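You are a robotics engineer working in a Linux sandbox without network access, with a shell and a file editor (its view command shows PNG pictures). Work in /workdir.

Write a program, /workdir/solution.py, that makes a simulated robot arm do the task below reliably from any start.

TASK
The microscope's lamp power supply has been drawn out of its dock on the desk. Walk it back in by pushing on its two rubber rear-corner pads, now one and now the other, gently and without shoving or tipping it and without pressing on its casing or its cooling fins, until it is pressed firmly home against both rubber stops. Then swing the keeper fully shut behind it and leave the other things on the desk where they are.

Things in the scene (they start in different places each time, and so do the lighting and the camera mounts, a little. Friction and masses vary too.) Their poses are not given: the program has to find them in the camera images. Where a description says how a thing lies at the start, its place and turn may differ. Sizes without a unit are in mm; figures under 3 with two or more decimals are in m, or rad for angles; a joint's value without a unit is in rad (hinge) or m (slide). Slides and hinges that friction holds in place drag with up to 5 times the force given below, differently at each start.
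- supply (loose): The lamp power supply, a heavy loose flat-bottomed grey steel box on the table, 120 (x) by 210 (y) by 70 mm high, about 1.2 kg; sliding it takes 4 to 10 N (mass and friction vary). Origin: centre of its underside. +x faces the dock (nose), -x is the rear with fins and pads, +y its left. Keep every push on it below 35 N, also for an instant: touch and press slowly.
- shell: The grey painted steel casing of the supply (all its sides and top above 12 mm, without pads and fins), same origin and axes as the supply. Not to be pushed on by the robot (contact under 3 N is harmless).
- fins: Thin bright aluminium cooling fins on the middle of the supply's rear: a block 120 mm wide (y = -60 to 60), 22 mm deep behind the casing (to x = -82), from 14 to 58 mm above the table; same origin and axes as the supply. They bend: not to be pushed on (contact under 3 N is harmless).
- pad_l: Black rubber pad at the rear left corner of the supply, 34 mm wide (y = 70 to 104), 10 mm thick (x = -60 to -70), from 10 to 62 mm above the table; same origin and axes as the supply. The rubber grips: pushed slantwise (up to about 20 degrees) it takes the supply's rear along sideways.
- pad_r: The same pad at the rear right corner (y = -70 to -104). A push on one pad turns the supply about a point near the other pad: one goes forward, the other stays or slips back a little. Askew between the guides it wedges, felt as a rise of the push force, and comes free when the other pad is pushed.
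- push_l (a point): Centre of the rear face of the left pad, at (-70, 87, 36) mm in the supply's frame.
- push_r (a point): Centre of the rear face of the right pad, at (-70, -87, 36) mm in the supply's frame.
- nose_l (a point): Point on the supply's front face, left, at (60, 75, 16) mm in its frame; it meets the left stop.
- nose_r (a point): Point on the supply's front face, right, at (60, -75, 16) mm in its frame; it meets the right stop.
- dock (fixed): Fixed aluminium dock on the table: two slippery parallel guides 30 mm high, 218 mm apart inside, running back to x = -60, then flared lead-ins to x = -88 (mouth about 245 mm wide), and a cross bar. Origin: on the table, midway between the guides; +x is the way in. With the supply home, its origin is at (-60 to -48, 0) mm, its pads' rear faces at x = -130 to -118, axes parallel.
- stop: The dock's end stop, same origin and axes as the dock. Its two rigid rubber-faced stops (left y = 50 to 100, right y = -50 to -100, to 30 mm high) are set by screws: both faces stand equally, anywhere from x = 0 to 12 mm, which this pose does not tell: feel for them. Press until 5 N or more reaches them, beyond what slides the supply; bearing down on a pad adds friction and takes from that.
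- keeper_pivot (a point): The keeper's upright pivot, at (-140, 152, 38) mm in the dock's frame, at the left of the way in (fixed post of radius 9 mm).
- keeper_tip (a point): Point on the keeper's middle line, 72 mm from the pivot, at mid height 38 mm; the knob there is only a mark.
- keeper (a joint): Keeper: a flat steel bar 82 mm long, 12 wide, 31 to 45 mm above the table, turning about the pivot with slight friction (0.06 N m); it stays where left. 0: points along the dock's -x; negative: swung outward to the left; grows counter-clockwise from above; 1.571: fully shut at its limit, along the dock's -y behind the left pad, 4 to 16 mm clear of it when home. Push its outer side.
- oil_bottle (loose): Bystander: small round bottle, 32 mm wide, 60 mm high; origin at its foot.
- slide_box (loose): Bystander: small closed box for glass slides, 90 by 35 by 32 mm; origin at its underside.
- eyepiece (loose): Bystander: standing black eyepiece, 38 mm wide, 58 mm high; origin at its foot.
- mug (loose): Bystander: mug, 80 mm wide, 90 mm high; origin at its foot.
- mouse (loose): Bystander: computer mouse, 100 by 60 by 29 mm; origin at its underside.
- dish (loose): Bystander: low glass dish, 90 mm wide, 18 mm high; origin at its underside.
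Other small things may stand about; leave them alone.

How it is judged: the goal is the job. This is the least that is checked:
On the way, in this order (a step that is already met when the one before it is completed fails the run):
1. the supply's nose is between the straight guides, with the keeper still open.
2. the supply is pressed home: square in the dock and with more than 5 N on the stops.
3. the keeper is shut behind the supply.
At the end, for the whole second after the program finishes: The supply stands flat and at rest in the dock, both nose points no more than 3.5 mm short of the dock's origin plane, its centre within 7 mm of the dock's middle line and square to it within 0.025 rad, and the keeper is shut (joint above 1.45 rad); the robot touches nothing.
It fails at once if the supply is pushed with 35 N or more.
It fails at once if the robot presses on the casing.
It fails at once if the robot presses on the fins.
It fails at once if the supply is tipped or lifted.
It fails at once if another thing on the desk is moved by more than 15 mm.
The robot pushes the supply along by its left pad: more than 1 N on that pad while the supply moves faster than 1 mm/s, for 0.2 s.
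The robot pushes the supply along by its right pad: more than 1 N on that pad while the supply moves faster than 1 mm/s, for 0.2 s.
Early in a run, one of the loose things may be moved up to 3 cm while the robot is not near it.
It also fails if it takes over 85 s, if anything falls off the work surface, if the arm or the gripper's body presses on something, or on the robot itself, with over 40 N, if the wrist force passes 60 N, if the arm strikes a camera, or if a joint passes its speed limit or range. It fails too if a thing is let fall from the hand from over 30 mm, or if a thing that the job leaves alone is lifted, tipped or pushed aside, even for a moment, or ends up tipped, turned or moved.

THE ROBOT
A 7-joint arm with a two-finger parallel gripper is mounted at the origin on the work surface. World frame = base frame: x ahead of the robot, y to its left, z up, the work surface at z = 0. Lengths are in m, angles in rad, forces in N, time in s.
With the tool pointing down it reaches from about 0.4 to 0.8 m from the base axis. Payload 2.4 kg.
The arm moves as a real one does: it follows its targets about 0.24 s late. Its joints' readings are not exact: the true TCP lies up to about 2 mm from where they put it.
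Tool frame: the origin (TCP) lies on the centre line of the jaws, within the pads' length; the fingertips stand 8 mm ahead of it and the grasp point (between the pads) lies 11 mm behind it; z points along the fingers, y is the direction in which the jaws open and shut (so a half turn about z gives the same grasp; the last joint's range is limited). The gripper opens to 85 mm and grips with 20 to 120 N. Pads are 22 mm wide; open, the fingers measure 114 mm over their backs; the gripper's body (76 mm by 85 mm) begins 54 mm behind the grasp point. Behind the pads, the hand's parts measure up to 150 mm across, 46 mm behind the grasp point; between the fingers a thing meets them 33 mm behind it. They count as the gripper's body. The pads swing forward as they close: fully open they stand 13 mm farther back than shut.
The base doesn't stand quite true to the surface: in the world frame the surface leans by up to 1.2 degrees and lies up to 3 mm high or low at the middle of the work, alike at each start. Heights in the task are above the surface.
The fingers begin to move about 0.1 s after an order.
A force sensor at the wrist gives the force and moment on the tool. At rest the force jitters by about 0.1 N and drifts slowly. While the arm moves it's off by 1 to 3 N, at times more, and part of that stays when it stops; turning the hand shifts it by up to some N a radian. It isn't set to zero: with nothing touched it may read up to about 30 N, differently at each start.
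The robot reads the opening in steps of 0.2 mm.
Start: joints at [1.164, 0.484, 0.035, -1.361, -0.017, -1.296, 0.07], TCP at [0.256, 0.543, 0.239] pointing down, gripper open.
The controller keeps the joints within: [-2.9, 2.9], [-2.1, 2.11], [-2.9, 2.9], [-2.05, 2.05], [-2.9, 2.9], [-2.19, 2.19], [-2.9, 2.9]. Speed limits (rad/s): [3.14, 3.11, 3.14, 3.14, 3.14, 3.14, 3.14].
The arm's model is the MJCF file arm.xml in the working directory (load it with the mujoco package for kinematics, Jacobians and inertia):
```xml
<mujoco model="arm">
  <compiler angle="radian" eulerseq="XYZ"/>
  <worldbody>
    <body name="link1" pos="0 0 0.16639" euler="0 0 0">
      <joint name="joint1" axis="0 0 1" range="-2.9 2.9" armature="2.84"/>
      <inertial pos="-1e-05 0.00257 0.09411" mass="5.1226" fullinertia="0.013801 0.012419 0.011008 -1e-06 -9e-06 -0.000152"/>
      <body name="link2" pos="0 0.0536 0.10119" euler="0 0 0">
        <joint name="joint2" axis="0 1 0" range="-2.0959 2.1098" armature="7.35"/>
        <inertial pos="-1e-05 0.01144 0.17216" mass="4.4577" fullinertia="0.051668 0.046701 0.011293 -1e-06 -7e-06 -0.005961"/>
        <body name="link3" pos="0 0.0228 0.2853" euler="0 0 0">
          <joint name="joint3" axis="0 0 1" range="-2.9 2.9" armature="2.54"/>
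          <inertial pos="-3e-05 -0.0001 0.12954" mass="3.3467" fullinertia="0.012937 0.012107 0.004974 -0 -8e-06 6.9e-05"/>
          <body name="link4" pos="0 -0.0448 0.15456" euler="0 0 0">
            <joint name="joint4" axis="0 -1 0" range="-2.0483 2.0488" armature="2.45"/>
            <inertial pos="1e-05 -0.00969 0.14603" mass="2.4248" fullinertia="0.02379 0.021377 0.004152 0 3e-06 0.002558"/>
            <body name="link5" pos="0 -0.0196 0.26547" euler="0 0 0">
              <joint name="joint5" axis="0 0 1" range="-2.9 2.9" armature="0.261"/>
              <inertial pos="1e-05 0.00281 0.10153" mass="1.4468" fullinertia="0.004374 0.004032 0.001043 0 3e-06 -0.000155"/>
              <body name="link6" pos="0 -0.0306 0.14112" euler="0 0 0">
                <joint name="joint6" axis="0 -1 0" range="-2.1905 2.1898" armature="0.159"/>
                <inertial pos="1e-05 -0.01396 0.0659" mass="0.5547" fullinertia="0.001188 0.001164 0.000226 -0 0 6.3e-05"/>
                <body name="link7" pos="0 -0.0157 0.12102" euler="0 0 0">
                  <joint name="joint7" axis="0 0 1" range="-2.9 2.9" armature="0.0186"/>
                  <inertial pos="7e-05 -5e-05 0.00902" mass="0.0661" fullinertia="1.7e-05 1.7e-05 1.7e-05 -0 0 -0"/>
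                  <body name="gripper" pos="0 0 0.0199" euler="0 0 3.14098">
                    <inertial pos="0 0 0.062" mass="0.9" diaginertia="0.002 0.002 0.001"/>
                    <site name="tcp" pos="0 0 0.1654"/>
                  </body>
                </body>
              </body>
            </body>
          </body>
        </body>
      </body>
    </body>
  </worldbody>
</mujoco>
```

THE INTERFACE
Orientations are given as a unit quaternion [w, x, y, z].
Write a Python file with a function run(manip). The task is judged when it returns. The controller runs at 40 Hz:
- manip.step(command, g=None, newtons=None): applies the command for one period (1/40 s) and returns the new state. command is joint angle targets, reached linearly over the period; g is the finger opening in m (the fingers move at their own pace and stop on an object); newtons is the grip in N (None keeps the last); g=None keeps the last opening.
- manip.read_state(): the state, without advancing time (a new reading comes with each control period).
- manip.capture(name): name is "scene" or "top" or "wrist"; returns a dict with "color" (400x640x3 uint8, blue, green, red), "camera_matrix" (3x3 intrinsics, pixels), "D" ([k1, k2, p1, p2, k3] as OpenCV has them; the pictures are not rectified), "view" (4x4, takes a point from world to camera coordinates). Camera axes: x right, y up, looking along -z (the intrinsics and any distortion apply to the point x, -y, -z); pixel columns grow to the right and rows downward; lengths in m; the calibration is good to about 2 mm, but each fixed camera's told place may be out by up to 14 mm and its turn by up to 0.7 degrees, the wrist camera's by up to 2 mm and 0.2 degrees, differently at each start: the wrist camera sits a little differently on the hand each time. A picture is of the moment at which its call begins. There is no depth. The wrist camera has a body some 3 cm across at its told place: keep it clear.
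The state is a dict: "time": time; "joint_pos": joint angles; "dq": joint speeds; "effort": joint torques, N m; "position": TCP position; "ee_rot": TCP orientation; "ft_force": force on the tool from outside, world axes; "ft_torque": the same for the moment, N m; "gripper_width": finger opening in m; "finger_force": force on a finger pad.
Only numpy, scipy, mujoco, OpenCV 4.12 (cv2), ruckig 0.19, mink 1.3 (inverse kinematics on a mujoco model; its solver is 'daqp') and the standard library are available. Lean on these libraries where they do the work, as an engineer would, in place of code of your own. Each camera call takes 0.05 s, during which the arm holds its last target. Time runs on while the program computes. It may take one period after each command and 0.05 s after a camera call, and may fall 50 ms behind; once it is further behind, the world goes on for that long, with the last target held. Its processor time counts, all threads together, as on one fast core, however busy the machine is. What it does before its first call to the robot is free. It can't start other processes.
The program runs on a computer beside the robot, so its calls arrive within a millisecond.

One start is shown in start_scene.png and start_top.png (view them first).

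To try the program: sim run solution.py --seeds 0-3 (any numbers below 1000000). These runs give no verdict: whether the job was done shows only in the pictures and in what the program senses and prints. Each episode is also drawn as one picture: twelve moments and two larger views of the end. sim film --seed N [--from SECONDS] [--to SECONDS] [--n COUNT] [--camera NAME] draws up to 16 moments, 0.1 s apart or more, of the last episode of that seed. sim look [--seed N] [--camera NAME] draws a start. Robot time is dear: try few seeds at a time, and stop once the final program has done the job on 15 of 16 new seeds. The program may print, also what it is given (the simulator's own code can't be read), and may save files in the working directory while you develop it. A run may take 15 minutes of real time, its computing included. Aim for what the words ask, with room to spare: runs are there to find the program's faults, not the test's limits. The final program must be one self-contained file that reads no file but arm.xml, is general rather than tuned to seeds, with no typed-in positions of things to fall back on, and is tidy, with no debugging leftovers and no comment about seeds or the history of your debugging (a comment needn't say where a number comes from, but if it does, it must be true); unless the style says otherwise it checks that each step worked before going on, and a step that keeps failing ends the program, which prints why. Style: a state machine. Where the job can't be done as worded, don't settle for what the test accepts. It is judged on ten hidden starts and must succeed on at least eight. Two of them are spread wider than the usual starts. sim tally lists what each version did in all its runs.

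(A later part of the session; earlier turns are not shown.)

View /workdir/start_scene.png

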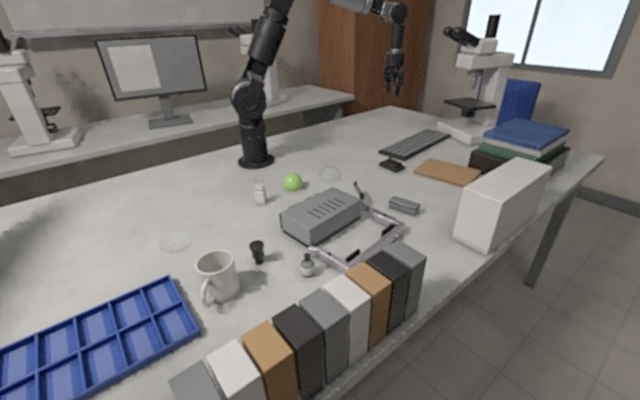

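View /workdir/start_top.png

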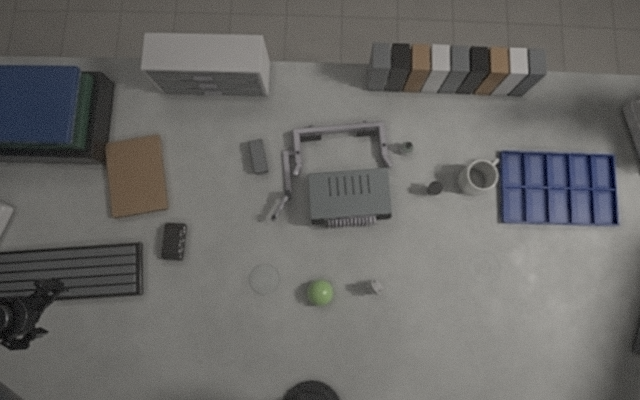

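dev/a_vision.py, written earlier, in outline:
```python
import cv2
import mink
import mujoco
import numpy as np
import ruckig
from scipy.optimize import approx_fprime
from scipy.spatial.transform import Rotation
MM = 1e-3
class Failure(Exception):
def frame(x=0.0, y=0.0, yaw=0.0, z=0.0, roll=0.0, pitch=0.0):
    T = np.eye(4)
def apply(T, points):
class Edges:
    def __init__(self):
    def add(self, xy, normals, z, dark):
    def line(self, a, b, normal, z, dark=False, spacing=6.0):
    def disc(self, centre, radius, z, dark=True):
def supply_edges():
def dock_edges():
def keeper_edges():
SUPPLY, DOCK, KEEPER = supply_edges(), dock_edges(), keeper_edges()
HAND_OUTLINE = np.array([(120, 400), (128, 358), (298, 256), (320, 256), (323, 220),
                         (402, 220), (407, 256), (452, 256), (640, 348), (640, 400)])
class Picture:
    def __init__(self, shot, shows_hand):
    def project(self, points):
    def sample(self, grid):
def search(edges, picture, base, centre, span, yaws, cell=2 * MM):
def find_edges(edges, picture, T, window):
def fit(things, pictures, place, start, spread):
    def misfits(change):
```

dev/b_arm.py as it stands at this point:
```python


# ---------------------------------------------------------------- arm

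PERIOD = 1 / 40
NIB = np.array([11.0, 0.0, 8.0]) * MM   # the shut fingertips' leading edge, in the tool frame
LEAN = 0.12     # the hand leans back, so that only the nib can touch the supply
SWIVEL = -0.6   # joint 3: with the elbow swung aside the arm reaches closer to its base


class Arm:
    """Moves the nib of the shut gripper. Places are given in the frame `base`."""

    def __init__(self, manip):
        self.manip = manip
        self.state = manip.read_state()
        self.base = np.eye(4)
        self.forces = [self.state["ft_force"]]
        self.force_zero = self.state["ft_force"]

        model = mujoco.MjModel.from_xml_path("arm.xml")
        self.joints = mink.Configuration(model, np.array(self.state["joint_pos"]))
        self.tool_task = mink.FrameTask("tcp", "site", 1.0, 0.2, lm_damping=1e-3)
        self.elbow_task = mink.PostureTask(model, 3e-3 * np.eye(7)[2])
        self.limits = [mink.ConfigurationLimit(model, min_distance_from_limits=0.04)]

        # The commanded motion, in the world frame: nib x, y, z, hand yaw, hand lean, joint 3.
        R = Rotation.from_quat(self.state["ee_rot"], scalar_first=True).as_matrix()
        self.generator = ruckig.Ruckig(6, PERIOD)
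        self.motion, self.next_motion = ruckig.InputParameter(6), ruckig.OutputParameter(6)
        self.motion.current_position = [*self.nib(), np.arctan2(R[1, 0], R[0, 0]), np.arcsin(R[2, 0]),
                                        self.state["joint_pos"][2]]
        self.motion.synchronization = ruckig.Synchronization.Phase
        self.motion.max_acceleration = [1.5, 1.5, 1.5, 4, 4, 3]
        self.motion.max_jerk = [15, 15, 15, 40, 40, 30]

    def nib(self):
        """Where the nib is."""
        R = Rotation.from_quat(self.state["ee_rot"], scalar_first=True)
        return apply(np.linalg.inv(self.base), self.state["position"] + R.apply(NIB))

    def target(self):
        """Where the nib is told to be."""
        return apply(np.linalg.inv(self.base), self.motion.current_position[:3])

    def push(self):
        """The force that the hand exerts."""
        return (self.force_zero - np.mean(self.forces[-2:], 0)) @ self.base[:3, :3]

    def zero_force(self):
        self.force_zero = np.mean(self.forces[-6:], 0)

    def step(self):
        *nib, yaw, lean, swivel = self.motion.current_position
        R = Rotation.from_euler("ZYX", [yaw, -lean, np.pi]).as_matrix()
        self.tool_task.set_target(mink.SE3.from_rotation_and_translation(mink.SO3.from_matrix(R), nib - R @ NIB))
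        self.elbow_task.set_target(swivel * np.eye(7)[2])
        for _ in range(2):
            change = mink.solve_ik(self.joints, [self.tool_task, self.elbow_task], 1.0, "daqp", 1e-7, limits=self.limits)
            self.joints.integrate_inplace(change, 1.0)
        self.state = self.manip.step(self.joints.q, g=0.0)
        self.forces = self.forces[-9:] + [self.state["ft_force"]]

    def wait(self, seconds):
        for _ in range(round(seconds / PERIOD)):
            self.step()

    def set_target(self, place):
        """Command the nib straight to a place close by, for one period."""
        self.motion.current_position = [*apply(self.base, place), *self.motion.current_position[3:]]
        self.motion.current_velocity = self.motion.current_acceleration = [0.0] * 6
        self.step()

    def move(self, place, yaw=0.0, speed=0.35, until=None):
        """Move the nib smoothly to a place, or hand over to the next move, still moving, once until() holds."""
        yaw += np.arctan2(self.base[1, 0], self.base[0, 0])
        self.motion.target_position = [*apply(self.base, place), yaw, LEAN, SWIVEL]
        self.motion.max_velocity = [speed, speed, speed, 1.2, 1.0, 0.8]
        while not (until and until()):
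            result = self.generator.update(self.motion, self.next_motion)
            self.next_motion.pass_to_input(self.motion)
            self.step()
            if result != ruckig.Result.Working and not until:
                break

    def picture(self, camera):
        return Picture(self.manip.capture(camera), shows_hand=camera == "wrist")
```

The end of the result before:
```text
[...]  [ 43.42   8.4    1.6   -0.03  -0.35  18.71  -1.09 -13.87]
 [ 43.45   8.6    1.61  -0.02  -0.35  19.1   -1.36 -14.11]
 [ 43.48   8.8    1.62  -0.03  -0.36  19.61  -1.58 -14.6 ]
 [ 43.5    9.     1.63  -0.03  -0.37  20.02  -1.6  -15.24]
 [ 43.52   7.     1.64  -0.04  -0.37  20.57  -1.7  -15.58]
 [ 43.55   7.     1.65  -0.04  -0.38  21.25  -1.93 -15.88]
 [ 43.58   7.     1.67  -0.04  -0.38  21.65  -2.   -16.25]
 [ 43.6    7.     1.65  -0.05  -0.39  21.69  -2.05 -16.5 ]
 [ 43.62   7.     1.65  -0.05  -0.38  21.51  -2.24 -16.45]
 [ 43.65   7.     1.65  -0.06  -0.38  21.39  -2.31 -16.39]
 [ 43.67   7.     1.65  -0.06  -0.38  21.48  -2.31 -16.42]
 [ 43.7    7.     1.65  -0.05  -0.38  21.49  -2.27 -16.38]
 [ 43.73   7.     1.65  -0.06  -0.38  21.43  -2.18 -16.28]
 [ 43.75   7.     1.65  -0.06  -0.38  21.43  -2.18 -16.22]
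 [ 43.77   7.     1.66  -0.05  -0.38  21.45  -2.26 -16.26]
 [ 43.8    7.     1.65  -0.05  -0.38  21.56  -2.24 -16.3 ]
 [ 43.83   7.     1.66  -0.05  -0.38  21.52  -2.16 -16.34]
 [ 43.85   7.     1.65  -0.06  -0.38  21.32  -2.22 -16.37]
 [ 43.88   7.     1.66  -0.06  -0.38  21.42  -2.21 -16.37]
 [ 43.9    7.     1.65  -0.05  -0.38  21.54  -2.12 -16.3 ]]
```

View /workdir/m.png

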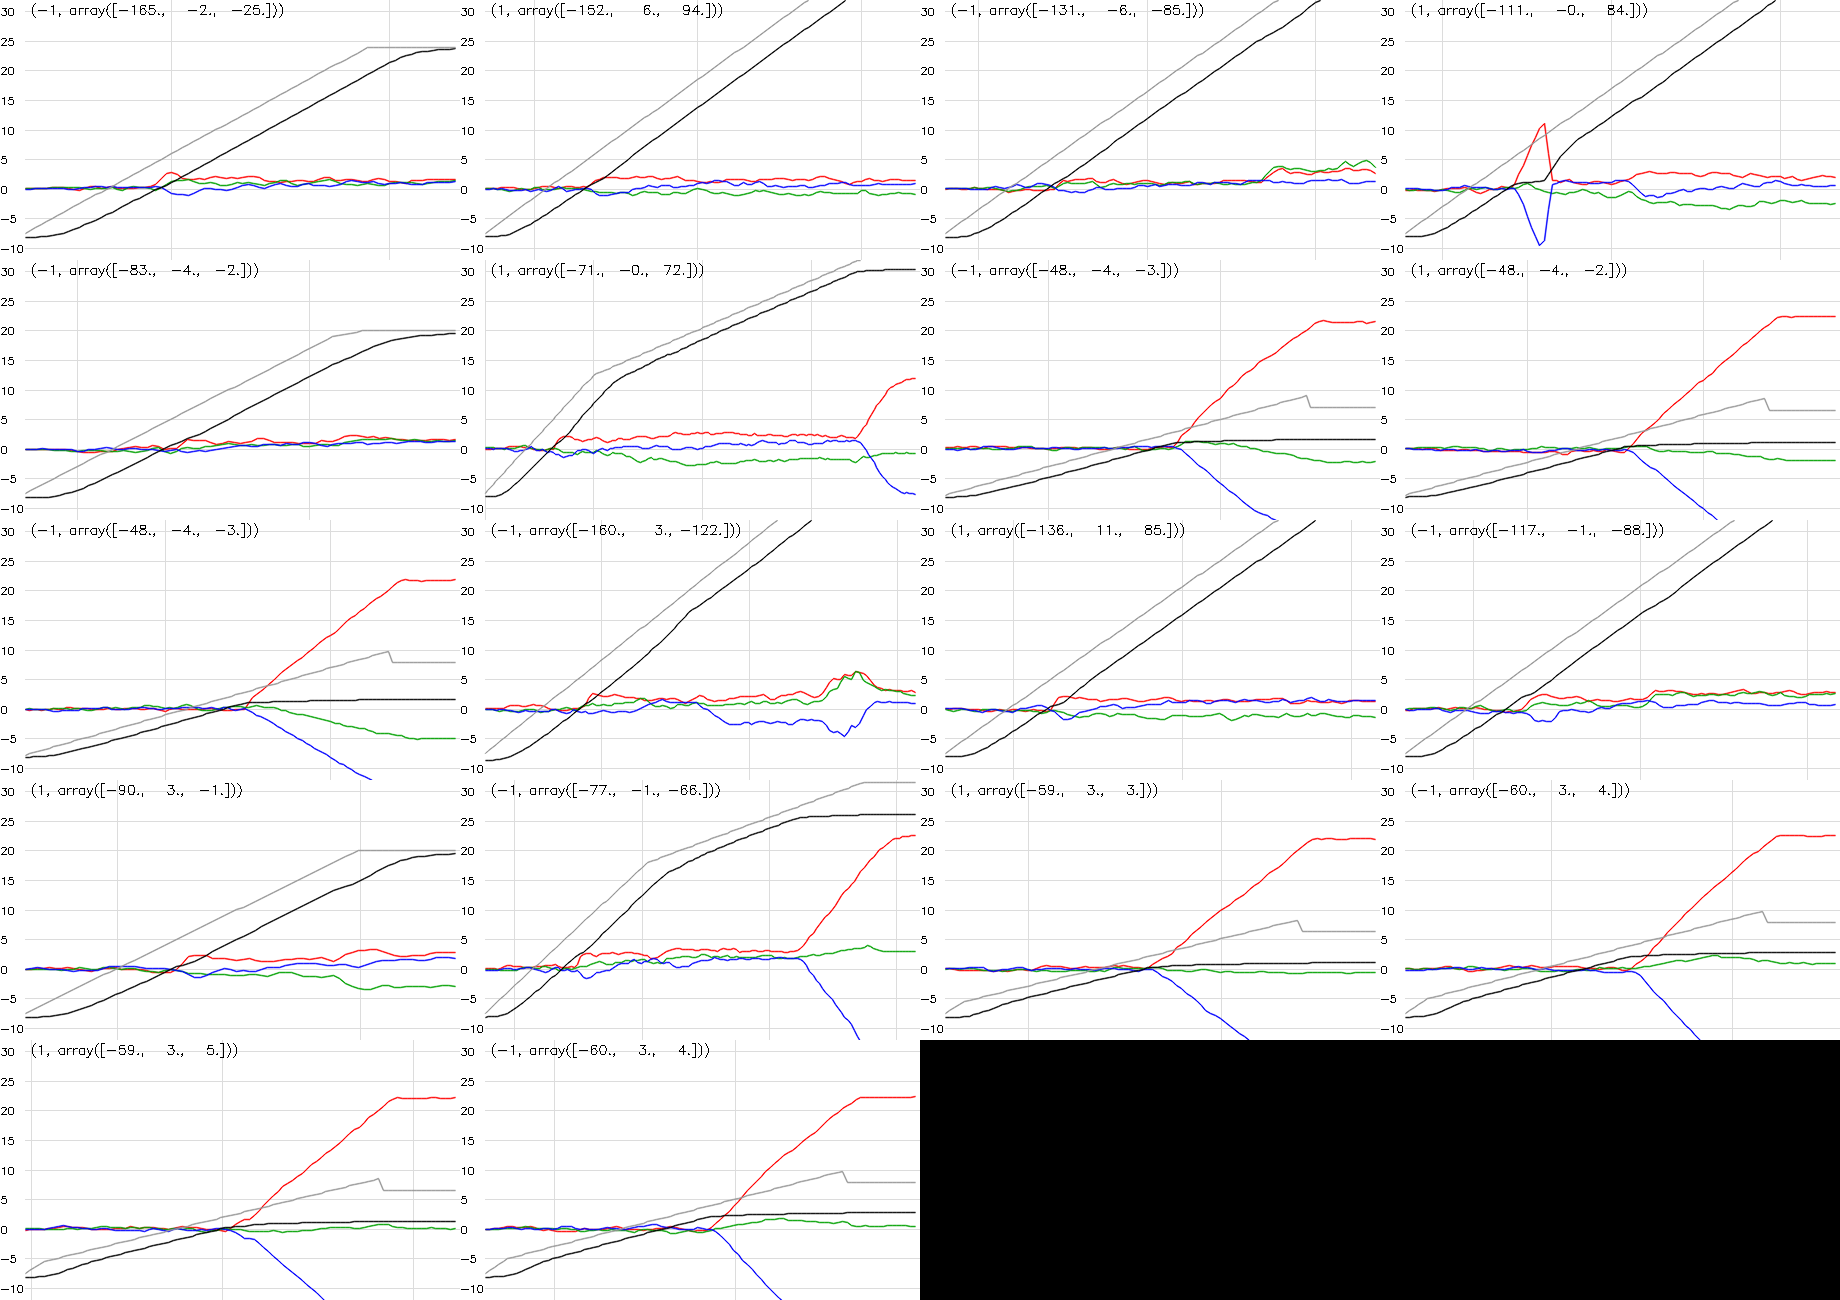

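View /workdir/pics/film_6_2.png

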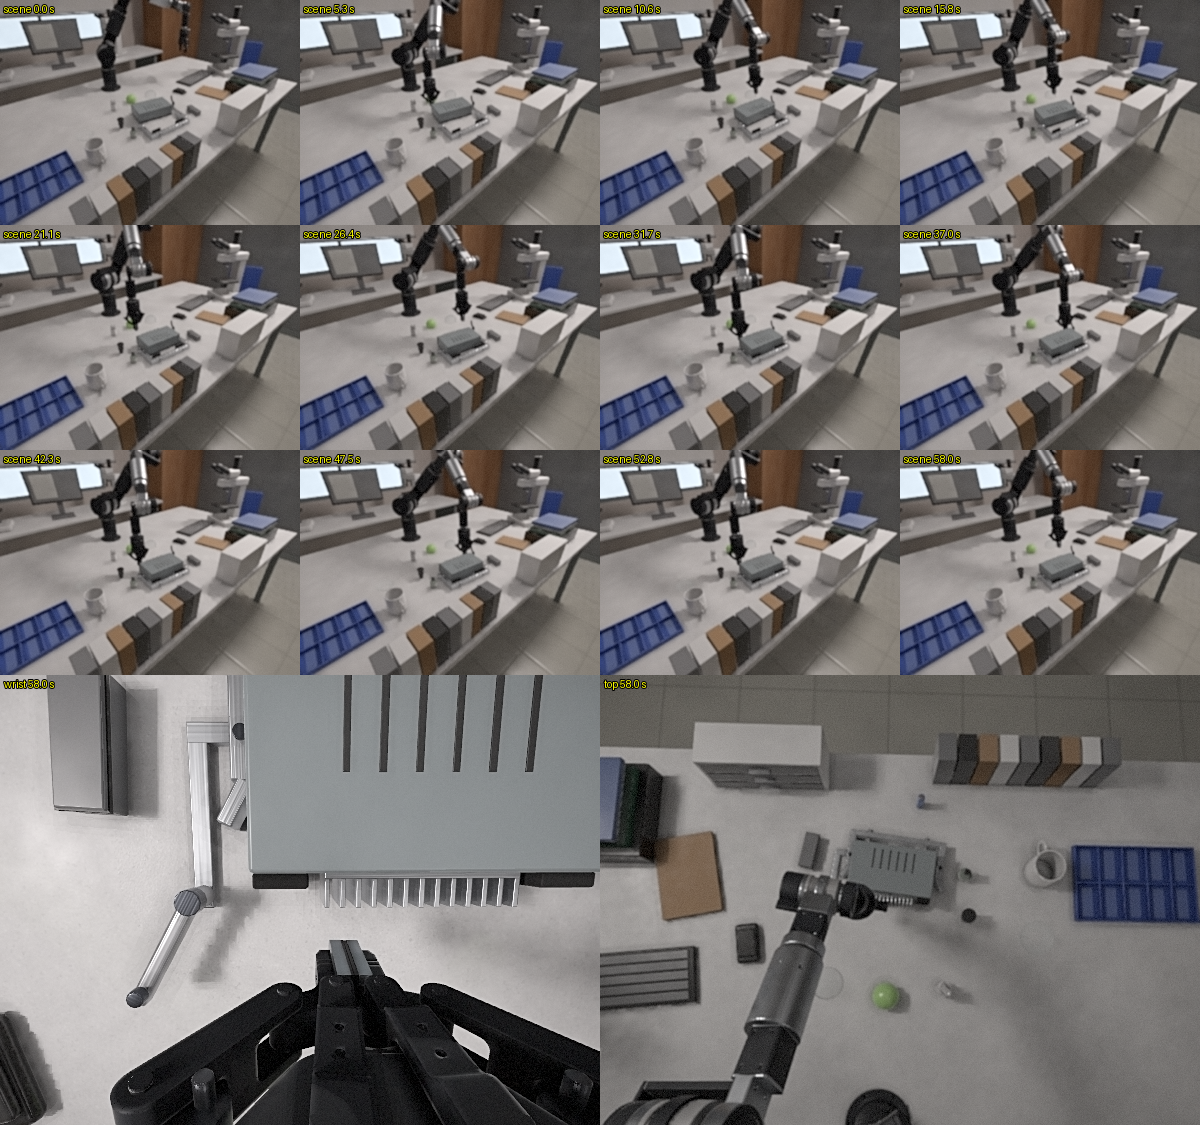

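```bash
cd /workdir; cat > dev/kp.py <<'E'
import pickle,glob,numpy as np,mujoco
np.set_printoptions(precision=3,suppress=True,linewidth=170)
from scipy.spatial.transform import Rotation as R
m=mujoco.MjModel.from_xml_path('arm.xml'); d=mujoco.MjData(m)
X=[];Y=[];Js=[]
for f in sorted(glob.glob('data/r_*')):
    pics,log,notes=pickle.load(open(f,'rb')); t=np.array([s['time'] for q,s in log]); TD=notes[0][1]
    for n in notes[1:]:
        tr=n[3]
        if tr[-1,5]<15: continue
        i=np.argmin(abs(t-tr[-1,0])); i0=np.argmin(abs(t-tr[0,0]))-2
        dq=np.mean([log[k][0]-log[k][1]['joint_pos'] for k in range(i-4,i+1)],0)
        d.qpos[:]=log[i][1]['joint_pos']; mujoco.mj_forward(m,d); J=np.zeros((3,7)); p=d.site_xpos[0]+d.site_xmat[0].reshape(3,3)@[.011,0,.008]; mujoco.mj_jac(m,d,J,None,p,m.nbody-1)
        F=TD[:3,:3]@tr[-5:,5:].mean(0); X.append(J.T@F); Y.append(dq); Js.append(TD[:3,:3].T@J); print(J.T@F,dq*1e3)
X=np.array(X);Y=np.array(Y); c=(X*Y).sum(0)/(X*X).sum(0); print('kp',1/c)
for J in Js[:2]+Js[-2:]:
    C=J@np.diag(c)@J.T*1e3; print(C,np.linalg.inv(C),sep='\n')
E
python dev/kp.py; for s in $(seq 10 39); do sim look --seed $s --camera top; done > looks.txt; tail -1 looks.txt
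cat > dev/t4.py <<'E'
import sys; sys.path.insert(0,'dev')
from a_vision import *
import pickle,glob
np.set_printoptions(precision=3,suppress=True)
c=pickle.load(open(sorted(glob.glob('data/a_*.pkl'))[0],'rb'))[0][0]; ims=[]
for l in open('looks.txt'):
    c['color']=cv2.imread(l.split()[-1]); p=Picture(c,False)
    s=search(SUPPLY,p,np.eye(4),(.58,0),(.18,.27),np.arange(-.7,.71,.05),3*MM); print(s,end=' ')
    im=c['color'].copy(); cv2.polylines(im,[p.project(apply(frame(*s),np.array([[60,105,70],[60,-105,70],[-60,-105,70],[-60,105,70]])*MM)).astype(np.int32)],True,(0,0,255)); ims.append(im[90:330,170:490])
cv2.imwrite('m.png',np.vstack([np.hstack(ims[i:i+6]) for i in range(0,30,6)]))
E
python dev/t4.py
```

View /workdir/m.png

```text
[4.088 4.178 7.243 7.337 3.336 4.556 0.022] [ 2.048  0.123  1.795  1.922  5.089 12.314 -0.9  ]
[0.52  5.126 4.478 7.49  2.004 5.633 0.019] [ 0.7    0.171  2.461  2.076  1.163 15.039 -0.436]
[2.598 3.556 5.582 8.057 2.887 5.296 0.052] [ 1.435 -0.159  3.427  2.454  4.535 13.962 -0.809]
[ 2.274  3.354  5.756  8.829  2.478  5.21  -0.042] [ 0.792  1.85   1.201  4.395  1.117 11.071  0.078]
[-3.556  6.388  0.672  5.596  0.246  6.01   0.006] [-0.919  0.574  0.563  0.977  0.4   15.502  0.213]
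[ 1.215  5.904  5.735  7.261  2.224  5.304 -0.011] [ 1.314  0.453  1.268  1.84   1.479 13.866 -0.361]
[-3.185  6.724  1.265  5.59   0.426  5.985 -0.002] [-0.598  0.721  0.098  0.93   0.759 15.379  0.184]
[ 0.961  5.73   5.35   7.205  2.102  5.307 -0.006] [ 1.161  0.382  1.639  1.857  1.289 13.961 -0.347]
kp [ 2441.839 10844.576  3008.363  3343.098   943.165   389.766   -82.888]
[[ 0.281 -0.016  0.06 ]
 [-0.016  0.401 -0.075]
 [ 0.06  -0.075  0.08 ]]
[[ 4.318 -0.531 -3.72 ]
 [-0.531  3.089  3.29 ]
 [-3.72   3.29  18.28 ]]
[[ 0.307 -0.052  0.083]
 [-0.052  0.348 -0.057]
 [ 0.083 -0.057  0.073]]
[[ 4.692 -0.197 -5.474]
 [-0.197  3.308  2.83 ]
 [-5.474  2.83  22.147]]
[[ 0.354 -0.036  0.102]
 [-0.036  0.296 -0.021]
 [ 0.102 -0.021  0.073]]
[[ 4.736  0.097 -6.62 ]
 [ 0.097  3.458  0.871]
 [-6.62   0.871 23.336]]
[[ 0.318 -0.059  0.086]
 [-0.059  0.322 -0.049]
 [ 0.086 -0.049  0.067]]
[[ 4.836 -0.073 -6.286]
 [-0.073  3.489  2.65 ]
 [-6.286  2.65  25.04 ]]
picture: /workdir/pics/look_38.png
[ 0.499 -0.099 -0.1  ] [ 0.502  0.069 -0.25 ] [ 0.517  0.132 -0.25 ] [ 0.553  0.129 -0.2  ] [0.547 0.036 0.15 ] [ 0.553  0.147 -0.25 ] [ 0.508 -0.123  0.05 ] [ 0.523 -0.027 -0.05 ] [ 0.499 -0.06  -0.2  ] [ 0.526 -0.006 -0.15 ] [0.52  0.033 0.15 ] [ 0.523 -0.003 -0.25 ] [ 0.532 -0.117  0.15 ] [ 0.508 -0.03  -0.25 ] [ 0.469 -0.096 -0.15 ] [0.502 0.024 0.05 ] [ 0.487  0.024 -0.1  ] [ 0.511 -0.117 -0.2  ] [ 0.472  0.156 -0.05 ] [ 0.52  -0.012 -0.1  ] [ 0.472 -0.081 -0.05 ] [ 0.529 -0.069 -0.15 ] [0.553 0.159 0.   ] [ 0.571  0.045 -0.1  ] [0.487 0.063 0.1  ] [0.529 0.045 0.25 ] [0.52  0.069 0.   ] [ 0.499  0.012 -0.05 ] [0.565 0.048 0.05 ] [ 0.499  0.084 -0.15 ]
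```

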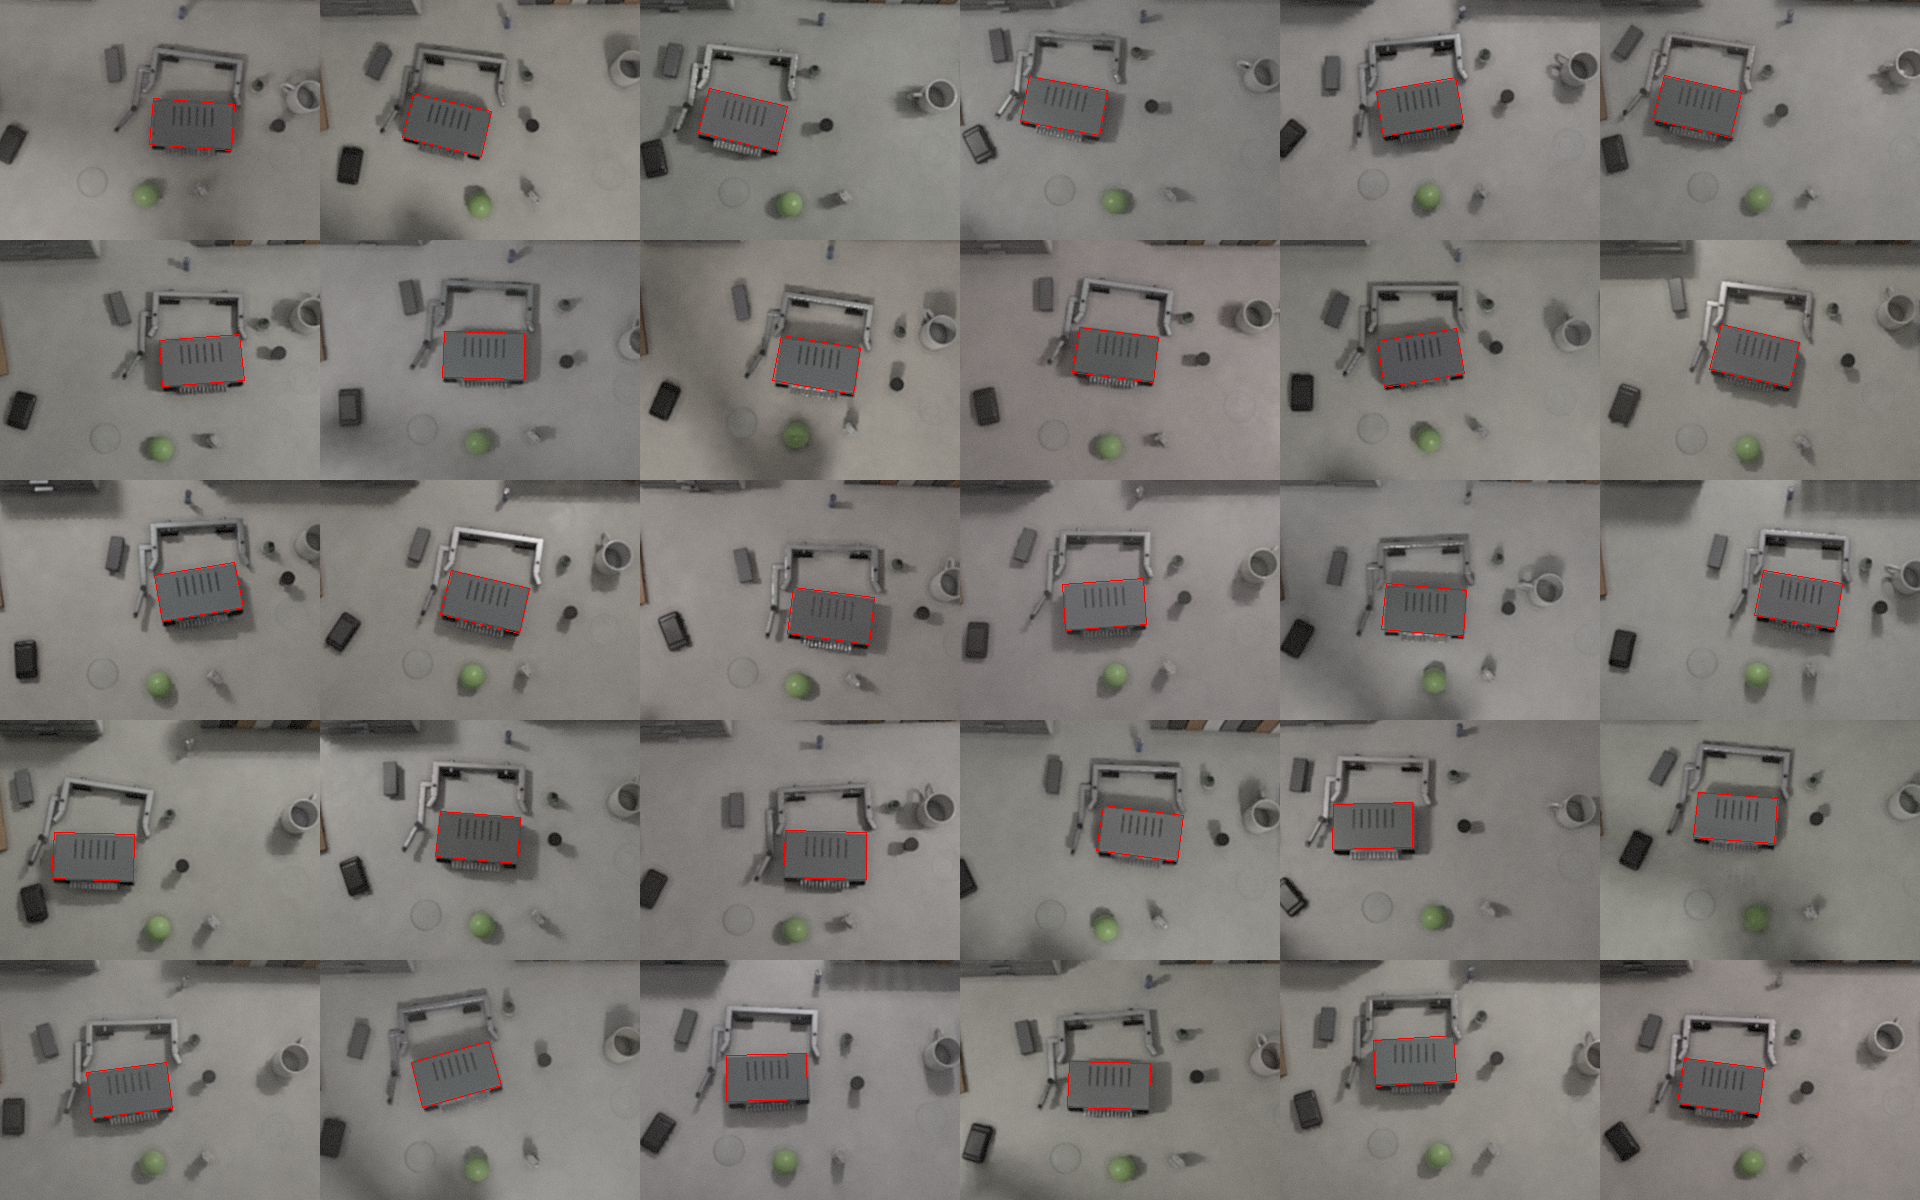

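```bash
cd /workdir; cat > dev/head.py <<'E'
"""Walk the lamp power supply into its dock by its two rear pads, then shut the keeper.

The top camera finds the supply roughly; the wrist camera measures the dock, and the supply anew
before every push. The shut fingertips push the pads in turn, feel for the stops and press the
supply home on both sides, and then sweep the keeper round to its limit.
"""
E
python - <<'E'
s=open('dev/b_arm.py').read()
s=s.replace('''its base

''','''its base
DIP = 0.08 * MM  # how far the nib gives way downward per newton of forward push

''',1)
s=s.replace('''        self.force_zero = self.state["ft_force"]

''','''        self.force_zero = self.state["ft_force"]
        self.lift = 0.0

''')
a=s.index("    def zero_force"); b=s.index("    def step")
s=s[:a]+s[b:]
a=s.index("    def wait(")
s=s[:a]+'''    def move(self, place, yaw, speed=0.35, blend=0.0):
        """Move through free space. The next move takes over, without a stop, within `blend` of the place."""
        yaw += np.arctan2(self.base[1, 0], self.base[0, 0])
        self.motion.target_position = [*apply(self.base, place), yaw, LEAN, SWIVEL]
        self.motion.max_velocity = [speed, speed, speed, 1.2, 1.0, 0.8]
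        result = ruckig.Result.Working
        while result == ruckig.Result.Working and np.linalg.norm(self.target() - place) >= blend:
            result = self.generator.update(self.motion, self.next_motion)
            self.next_motion.pass_to_input(self.motion)
            self.step()

    def settle(self):
        """Wait until the arm has caught up with its target."""
        for _ in range(round(1.5 / PERIOD)):
            if np.linalg.norm(self.nib() - self.target()) < 1.5 * MM:
                return
            self.step()
        raise Failure("the arm does not reach its target")

    def picture(self, camera):
        return Picture(self.manip.capture(camera), shows_hand=camera == "wrist")

    def prepare_touch(self):
        """Come to rest and zero the force sensor."""
        self.settle()
        for _ in range(len(self.forces)):
            self.step()
        self.force_zero, self.lift = np.mean(self.forces, 0), 0.0

    def touch(self, place):
        """One period of pushing toward a place, at a height adjusted to bear down only very lightly."""
        forward, _, upward = self.push()
        self.lift = np.clip(self.lift - 0.1 * MM * (upward + 0.5) * PERIOD, -1.5 * MM, 1.5 * MM)
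        place = place + (0, 0, self.lift + DIP * max(forward, 0))
        self.motion.current_position = [*apply(self.base, place), *self.motion.current_position[3:]]
        self.step()

    def slide(self, path, speed, force_limit):
        """Push along a polyline. Returns False, at once, if the force passes the limit."""
        path = np.array(path)
        distances = np.r_[0, np.cumsum(np.linalg.norm(np.diff(path, axis=0), axis=1))]
        for distance in np.arange(0, distances[-1], speed * PERIOD) + speed * PERIOD:
            self.touch(np.array([np.interp(distance, distances, axis) for axis in path.T]))
            if np.linalg.norm(self.push()[:2]) > force_limit:
                return False
        return True

    def press(self, start, force, farthest):
        """Creep along +x from `start` until the nib stands still under `force`.

        Returns False if nothing has stopped it by x = farthest.
        """
        place, firm = np.array(start), []
        for _ in range(round(8 / PERIOD)):
            shortfall = force - self.push()[0]
            place[0] += np.clip(0.65 * shortfall, -10, 10) * MM * PERIOD
            self.touch(place)
            firm = firm[-15:] + [self.nib()[0]] if shortfall < 2 else []
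            if len(firm) > 15 and firm[-1] - firm[0] < 0.3 * MM:
                return True
            if self.nib()[0] > farthest:
                break
        return False

    def withdraw(self, height, yaw):
        """Let go, backward and a little downward so as not to lift the thing, and rise to `height`."""
        place = self.nib() - (10 * MM, 0, 3 * MM)
        self.move(place, yaw, speed=0.06)
        self.move((*place[:2], height), yaw, blend=10 * MM)
'''
s=s.replace("self.forces = [self.state[\"ft_force\"]]","self.forces = [self.state[\"ft_force\"]] * 5").replace("self.forces[-9:] +","self.forces[1:] +")
open('dev/b_arm.py','w').write(s)
E
cat > dev/c_task.py <<'E'


# ---------------------------------------------------------------- planning, in the dock's frame

LEFT, RIGHT = 1, -1
SIDE_NAME = {LEFT: "left", RIGHT: "right"}
PUSH_HEIGHT = 34 * MM
TRAVEL_HEIGHT = 100 * MM
STANDOFF = 10 * MM          # the nib comes down this far behind a pad
TURN_RADIUS = 200 * MM      # from the pushed pad to the point about which the supply turns
MAX_STROKE, MIN_STROKE = 36 * MM, 5 * MM
MAX_TURN, MAX_SLANT = 0.11, 0.25
STOPS_NEAR, STOPS_PAST = -135 * MM, -110 * MM   # a pad's x just before and well after the stops' range
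PIVOT = np.array([-140.0, 152.0]) * MM
KEEPER_SHUT = np.pi / 2


def pad_point(pose, side, behind=0.0):
    """The point to push at on a pad of the supply at pose (x, y, yaw), or a point behind it."""
    return apply(frame(*pose), (-70 * MM - behind, side * 88 * MM, PUSH_HEIGHT))


def nose_corner(pose, side):
    return apply(frame(*pose), (60 * MM, side * 105 * MM, 0))


def walked(pose, side, travel):
    """The supply's pose after a pad has been taken along by `travel`, were nothing in its way."""
    yaw = pose[2] - side * travel[0] / TURN_RADIUS
    x, y, _ = pad_point(pose, side) + travel - pad_point((0, 0, yaw), side)
    return np.array([x, y, yaw])


def plan_stroke(pose, side):
    """The longest useful travel of a pad, or None if there is none.

    The stroke is slanted to bring the supply's rear to the middle line. It swings the other
    side's nose corner outward. That corner may slide along a straight guide, but is kept off the
    lead-in, at whose end it can catch.
    """
    rear_offset = pose[1] - 70 * MM * np.sin(pose[2])
    in_guides = nose_corner(pose, -side)[0] > -56 * MM
    for length in np.arange(MAX_STROKE, MIN_STROKE - MM / 2, -MM):
        heading = pose[2] if in_guides else pose[2] - side * length / TURN_RADIUS / 2
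        slant = np.clip(-rear_offset / length, heading - MAX_SLANT, heading + MAX_SLANT)
        travel = length * np.array([1, slant, 0])
        end = walked(pose, side, travel)
        x, y, _ = nose_corner(end, -side)
        room = 109 * MM + 0.48 * max(-60 * MM - x, 0) + side * y
        if in_guides or (room > 1.5 * MM and -side * end[2] < MAX_TURN):
            return travel
    return None


def keeper_point(angle, gap=0.0):
    """Where the nib is when the fingertips stand `gap` off the outer side of the keeper at `angle`."""
    along, outward = np.array([-np.cos(angle), -np.sin(angle)]), np.array([-np.sin(angle), np.cos(angle)])
    half_fingers = np.abs(outward) @ (NIB[0], 12 * MM)
    x, y = PIVOT + 52 * MM * along + (6 * MM + half_fingers + gap) * outward
    return np.array([x + NIB[0], y, 26 * MM])


# ---------------------------------------------------------------- the job

SLIDE_SPEED = 20 * MM
SLIDE_LIMIT = 15.0      # N; a stroke that needs more is blocked
HOME_FORCE = 20.0       # N; up to 10 slide the supply, the rest reaches the stops
KEEPER_FORCE = 12.0     # N; the keeper's friction takes up to 6
GOOD_FIT = 0.4
MAX_TRIES = 4
TIME_LIMIT = 80.0


class Job:
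    """The state machine. Each state is a method that returns the next state, or None at the end."""

    def __init__(self, manip):
        self.arm = Arm(manip)
        self.supply = None      # (x, y, yaw) in the arm's base frame, which is the dock's after the survey
        self.side = None        # the pad to push next
        self.travel = None      # its planned stroke
        self.yaw = 0.0          # of the hand
        self.blocked = 0        # strokes blocked in a row
        self.pressed = []       # the supply's x before each of the presses in a row
        self.keeper = None      # its angle
        self.tries = {}

    def run(self):
        state = self.locate
        while state:
            if self.arm.state["time"] > TIME_LIMIT:
                raise Failure(f"out of time before the step '{state.__name__}'")
            state = state()

    def say(self, text):
        print(f"{self.arm.state['time']:5.1f} s  {text}")

    def retry(self, state, why):
        self.say(why)
        self.tries[why] = self.tries.get(why, 0) + 1
        if self.tries[why] >= MAX_TRIES:
            raise Failure(f"{why}, {MAX_TRIES} times")
        return state

    def wrist_picture(self, place, yaw, speed=0.35):
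        self.arm.move(place, yaw, speed)
        self.arm.settle()
        return self.arm.picture("wrist")

    def measure_supply(self, picture):
        """The supply's pose, sought near the last one known; None if it is not clearly seen."""
        dock = self.arm.base
        rough = search(SUPPLY, picture, dock, self.supply, (0.044, 0.044), self.supply[2] + np.arange(-10, 11) * 0.03)
        pose, quality = fit([SUPPLY], [picture], lambda *p: [dock @ frame(*p)], [*rough, 0], [0.01, 0.01, 0.05, 0.003])
        return pose[:3] if quality > GOOD_FIT else None

    def measure_keeper(self, picture):
        """The keeper's angle; None if it is not clearly seen."""
        dock = self.arm.base
        rough = search(KEEPER, picture, dock, PIVOT, (MM, MM), np.arange(-1.3, 1.65, 0.02), cell=MM)
        pose, quality = fit([KEEPER], [picture], lambda *p: [dock @ frame(*p)], rough, [MM / 2, MM / 2, 0.05])
        return pose[2] if quality > GOOD_FIT else None

    def locate(self):
        """Find the supply roughly, anywhere in the arm's reach."""
        self.supply = search(SUPPLY, self.arm.picture("top"), np.eye(4), (0.58, 0), (0.2, 0.33),
                             np.arange(-0.7, 0.71, 0.05), cell=3 * MM)
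        return self.survey

    def survey(self):
        """Measure the dock, the supply and the lean of the desk from two places."""
        world, rough = np.eye(4), self.supply
        shift = 0.015 * len(self.tries) * np.random.default_rng(sum(self.tries.values())).normal(size=3)
        first = self.wrist_picture(apply(frame(*rough), (0.01, 0.04, 0.22) + shift), rough[2], speed=0.45)
        supply = search(SUPPLY, first, world, rough, (0.07, 0.07), rough[2] + np.arange(-10, 11) * 0.03)
        dock = search(DOCK, first, world, apply(frame(*supply), (0.16, 0, 0)), (0.09, 0.09),
                      supply[2] + np.arange(-20, 21) * 0.025)
        second = self.wrist_picture(apply(frame(*dock), (-0.15, -0.06, 0.18) + shift), dock[2])

        def place(*p):
            T = frame(*p[3:])
            return T, T @ frame(*p[:3])

        x, y, _ = apply(np.linalg.inv(frame(*dock)), (*supply[:2], 0))
        p, quality = fit([DOCK, SUPPLY], [first, second], place, [x, y, supply[2] - dock[2], *dock, 0, 0, 0],
                         [0.01, 0.01, 0.05, 0.01, 0.01, 0.05, 0.004, 0.015, 0.015])
        if quality < GOOD_FIT:
            return self.retry(self.locate, "the dock and the supply are not clearly seen")
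        self.arm.base, self.supply = frame(*p[3:]), p[:3]
        strokes = {side: plan_stroke(self.supply, side) for side in (LEFT, RIGHT)}
        self.side = max(strokes, key=lambda side: 0 if strokes[side] is None else strokes[side][0])
        self.say(f"dock at {np.round(p[3:6], 3)}, fit {quality:.2f}")
        return self.look

    def look(self):
        """Measure the supply from above the pad whose turn it is."""
        x, y, _ = pad_point(self.supply, self.side, STANDOFF)
        height = TRAVEL_HEIGHT + 15 * MM * self.tries.get("the supply is not clearly seen", 0)
        pose = self.measure_supply(self.wrist_picture((x, y, height), self.yaw))
        if pose is None:
            return self.retry(self.look, "the supply is not clearly seen")
        self.supply = pose
        self.say(f"supply at x {pose[0] / MM:.1f} mm, y {pose[1] / MM:.1f} mm, yaw {pose[2]:.3f}")
        return self.decide

    def decide(self):
        """The supply is home once both pads are pressed, the last press hardly moved it, and it is square."""
        if len(self.pressed) >= 2 and self.supply[0] - self.pressed[-1] < 1.5 * MM and is_home(self.supply):
            self.say("the supply is home")
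            return self.find_keeper
        if len(self.pressed) > MAX_TRIES:
            raise Failure("pressing does not bring the supply square and home")
        self.travel = plan_stroke(self.supply, self.side)
        if self.travel is None:
            if plan_stroke(self.supply, -self.side) is not None:
                self.side = -self.side
                return self.look
            self.travel = np.array([MIN_STROKE, 0, 0])
        if self.blocked >= 2:
            self.travel[1] = -self.side * MAX_SLANT * self.travel[0]   # draws a caught corner inward
        return self.approach

    def approach(self):
        """Come down behind the pad."""
        self.yaw = self.supply[2] / 2
        place = pad_point(self.supply, self.side, STANDOFF)
        self.arm.move((*place[:2], TRAVEL_HEIGHT), self.yaw)
        self.arm.move(place, self.yaw, speed=0.2)
        self.arm.prepare_touch()
        return self.stroke

    def stroke(self):
        """Slide the pad forward, at most to where the stops may begin."""
        start, pad = self.arm.target(), pad_point(self.supply, self.side)
        share = (STOPS_NEAR - pad[0]) / self.travel[0]
        end = pad + min(share, 1) * self.travel
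        path = [start, pad, end] if share > 0 else [start, (max(start[0], STOPS_NEAR), *pad[1:])]
        if not self.arm.slide(path, SLIDE_SPEED, SLIDE_LIMIT):
            self.blocked += 1
            self.say(f"the {SIDE_NAME[self.side]} pad is blocked")
            if self.blocked > MAX_TRIES:
                self.arm.withdraw(TRAVEL_HEIGHT, self.yaw)
                raise Failure("the supply stays wedged")
            return self.release
        self.blocked, self.reached = 0, np.array(path[-1])
        if share < 0.5:
            return self.press_home
        self.pressed = []
        for _ in range(round(0.3 / PERIOD)):
            self.arm.touch(self.reached)
        return self.release

    def press_home(self):
        """Feel for the stop and press against it."""
        if not self.arm.press(self.reached, HOME_FORCE, STOPS_PAST):
            self.pressed = []
            return self.retry(self.release, "no stop is felt")
        self.pressed.append(self.supply[0])
        self.say(f"pressed the {SIDE_NAME[self.side]} pad with {self.arm.push()[0]:.1f} N")
        return self.release

    def release(self):
        """Leave the pad and turn to the other one."""
        advance = max(self.arm.nib()[0] - pad_point(self.supply, self.side)[0], 0)
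        self.supply = walked(self.supply, self.side, np.array([advance, 0, 0]))
        self.supply[2] = np.clip(self.supply[2], -MAX_TURN, MAX_TURN)
        self.arm.withdraw(TRAVEL_HEIGHT, self.yaw)
        self.side = -self.side
        return self.look

    def find_keeper(self):
        self.yaw = 0.0
        place = np.array([-205, 100 - 20 * self.tries.get("the keeper is not clearly seen", 0), 110]) * MM
        self.keeper = self.measure_keeper(self.wrist_picture(place, self.yaw))
        if self.keeper is None:
            return self.retry(self.find_keeper, "the keeper is not clearly seen")
        self.say(f"keeper at {self.keeper:.2f} rad")
        return self.shut_keeper

    def shut_keeper(self):
        """Come down outside the keeper, sweep it round and press it against its limit."""
        last = KEEPER_SHUT - 0.1
        angles = np.linspace(min(self.keeper, last), last, 30)
        start = keeper_point(angles[0], gap=9 * MM)
        self.arm.move((*start[:2], TRAVEL_HEIGHT), self.yaw)
        self.arm.settle()
        self.arm.move(start, self.yaw, speed=0.2)
        self.arm.prepare_touch()
        path = [start] + [keeper_point(angle) for angle in angles]
        felt_limit = (self.arm.slide(path, 40 * MM, SLIDE_LIMIT)
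                      and self.arm.press(path[-1], KEEPER_FORCE, keeper_point(KEEPER_SHUT)[0] + 6 * MM))
        self.arm.withdraw(TRAVEL_HEIGHT, self.yaw)
        return self.check if felt_limit else self.retry(self.find_keeper, "the keeper did not swing to its limit")

    def check(self):
        """See that the keeper is shut and the supply still home."""
        place = np.array([-165, 80 - 20 * self.tries.get("the result is not clearly seen", 0), 115]) * MM
        picture = self.wrist_picture(place, self.yaw)
        keeper, supply = self.measure_keeper(picture), self.measure_supply(picture)
        if keeper is None or supply is None:
            return self.retry(self.check, "the result is not clearly seen")
        if keeper < KEEPER_SHUT - 0.07:
            return self.retry(self.find_keeper, "the keeper is not shut")
        if not is_home(supply):
            raise Failure("the supply is no longer home")
        self.say(f"done: supply at x {supply[0] / MM:.1f} mm, y {supply[1] / MM:.1f} mm, yaw {supply[2]:.3f}; "
                 f"keeper at {keeper:.2f} rad")
        return None


def is_home(pose):
    x, y, yaw = pose
    return x > -63 * MM and abs(y) < 7 * MM and abs(yaw) < 0.018


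def run(manip):
    try:
        Job(manip).run()
    except Failure as failure:
        print(f"Stopped: {failure}.")
E
cat > dev/build.sh <<'E'
cat dev/head.py dev/a_vision.py dev/b_arm.py dev/c_task.py > solution.py; cat solution.py dev/rec.py > dev/e.py
E
sh dev/build.sh
cat > dev/t5.py <<'E'
import sys; sys.path.insert(0,'.')
from solution import *
import pickle,glob,time
np.set_printoptions(precision=3,suppress=True)
rng=np.random.default_rng(0); N=[]
for k in range(300):
    p=np.array([rng.uniform(-.19,-.15),rng.uniform(-.018,.018),rng.uniform(-.18,.18)])
    if any(nose_corner(p,s)[0]>-.09 and s*nose_corner(p,s)[1]>.109+.48*(-.06-nose_corner(p,s)[0]) for s in (1,-1)): continue
    st={s:plan_stroke(p,s) for s in (1,-1)}; side=max(st,key=lambda s:0 if st[s] is None else st[s][0]); L=[]; p0=p
    while min(nose_corner(p,s)[0] for s in (1,-1))<-.056 and len(L)<20:
        t=plan_stroke(p,side)
        if t is None: L.append(0); side=-side; continue
        p=walked(p,side,t); L.append(int(t[0]*1e3)*side); side=-side
    N.append(len(L))
    if k<8 or len(L)>7: print(p0,L,p)
print(np.bincount(N))
# keeper on saved pictures
for f in sorted(glob.glob('data/r_*')):
    pics,log,notes=pickle.load(open(f,'rb')); j=Job.__new__(Job); j.arm=type('A',(),{'base':notes[0][1]}); out=[]
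    for c in pics[1:]:
        t=time.time(); out.append(j.measure_keeper(Picture(c,True)) or np.nan)
    print(np.array(out),time.time()-t)
E
python dev/t5.py
```

```text
[-0.165 -0.008 -0.165] [-36, 23, -23, 36] [-0.097 -0.01  -0.165]
[-0.189  0.011  0.149] [36, -27, 36, -20, 9, -36] [-0.096  0.01   0.164]
[-0.166  0.008  0.016] [24, -36, 19, -8, 36] [-0.096 -0.01  -0.164]
[-0.153  0.011 -0.179] [-22, 8, -9, 9, -36] [-0.102  0.005  0.071]
[-0.156 -0.017  0.083] [8, -13, 14, -14, 36] [-0.106 -0.005 -0.072]
[-0.183  0.013  0.015] [23, -36, 35, -22, 36] [-0.098 -0.01  -0.165]
[-0.178 -0.003 -0.17 ] [-36, 23, -33, 13, -36] [-0.098  0.01   0.165]
[-0.185  0.006  0.053] [32, -36, 33, -20, 36] [-0.097 -0.01  -0.167]
[-0.153  0.017 -0.175] [-10, 0, 0, 0, 0, 0, 0, 0, 0, 0, 0, 0, 0, 0, 0, 0, 0, 0, 0, 0] [-0.146  0.017 -0.12 ]
[  0   0   0   4 107 146  40   2   0   0   0   0   0   0   0   0   0   0
   0   0   1]
[-0.374 -0.379    nan -0.371 -0.372 -0.376    nan -0.377 -0.373 -0.382
    nan -0.378 -0.369 -0.427    nan -0.385 -0.37  -0.425    nan -0.382] 0.03527235984802246
[-0.505    nan    nan -0.511 -0.51  -0.507    nan -0.526 -0.513    nan
    nan -0.53  -0.507 -0.538    nan -0.531 -0.505 -0.527    nan -0.538] 0.029864788055419922
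```

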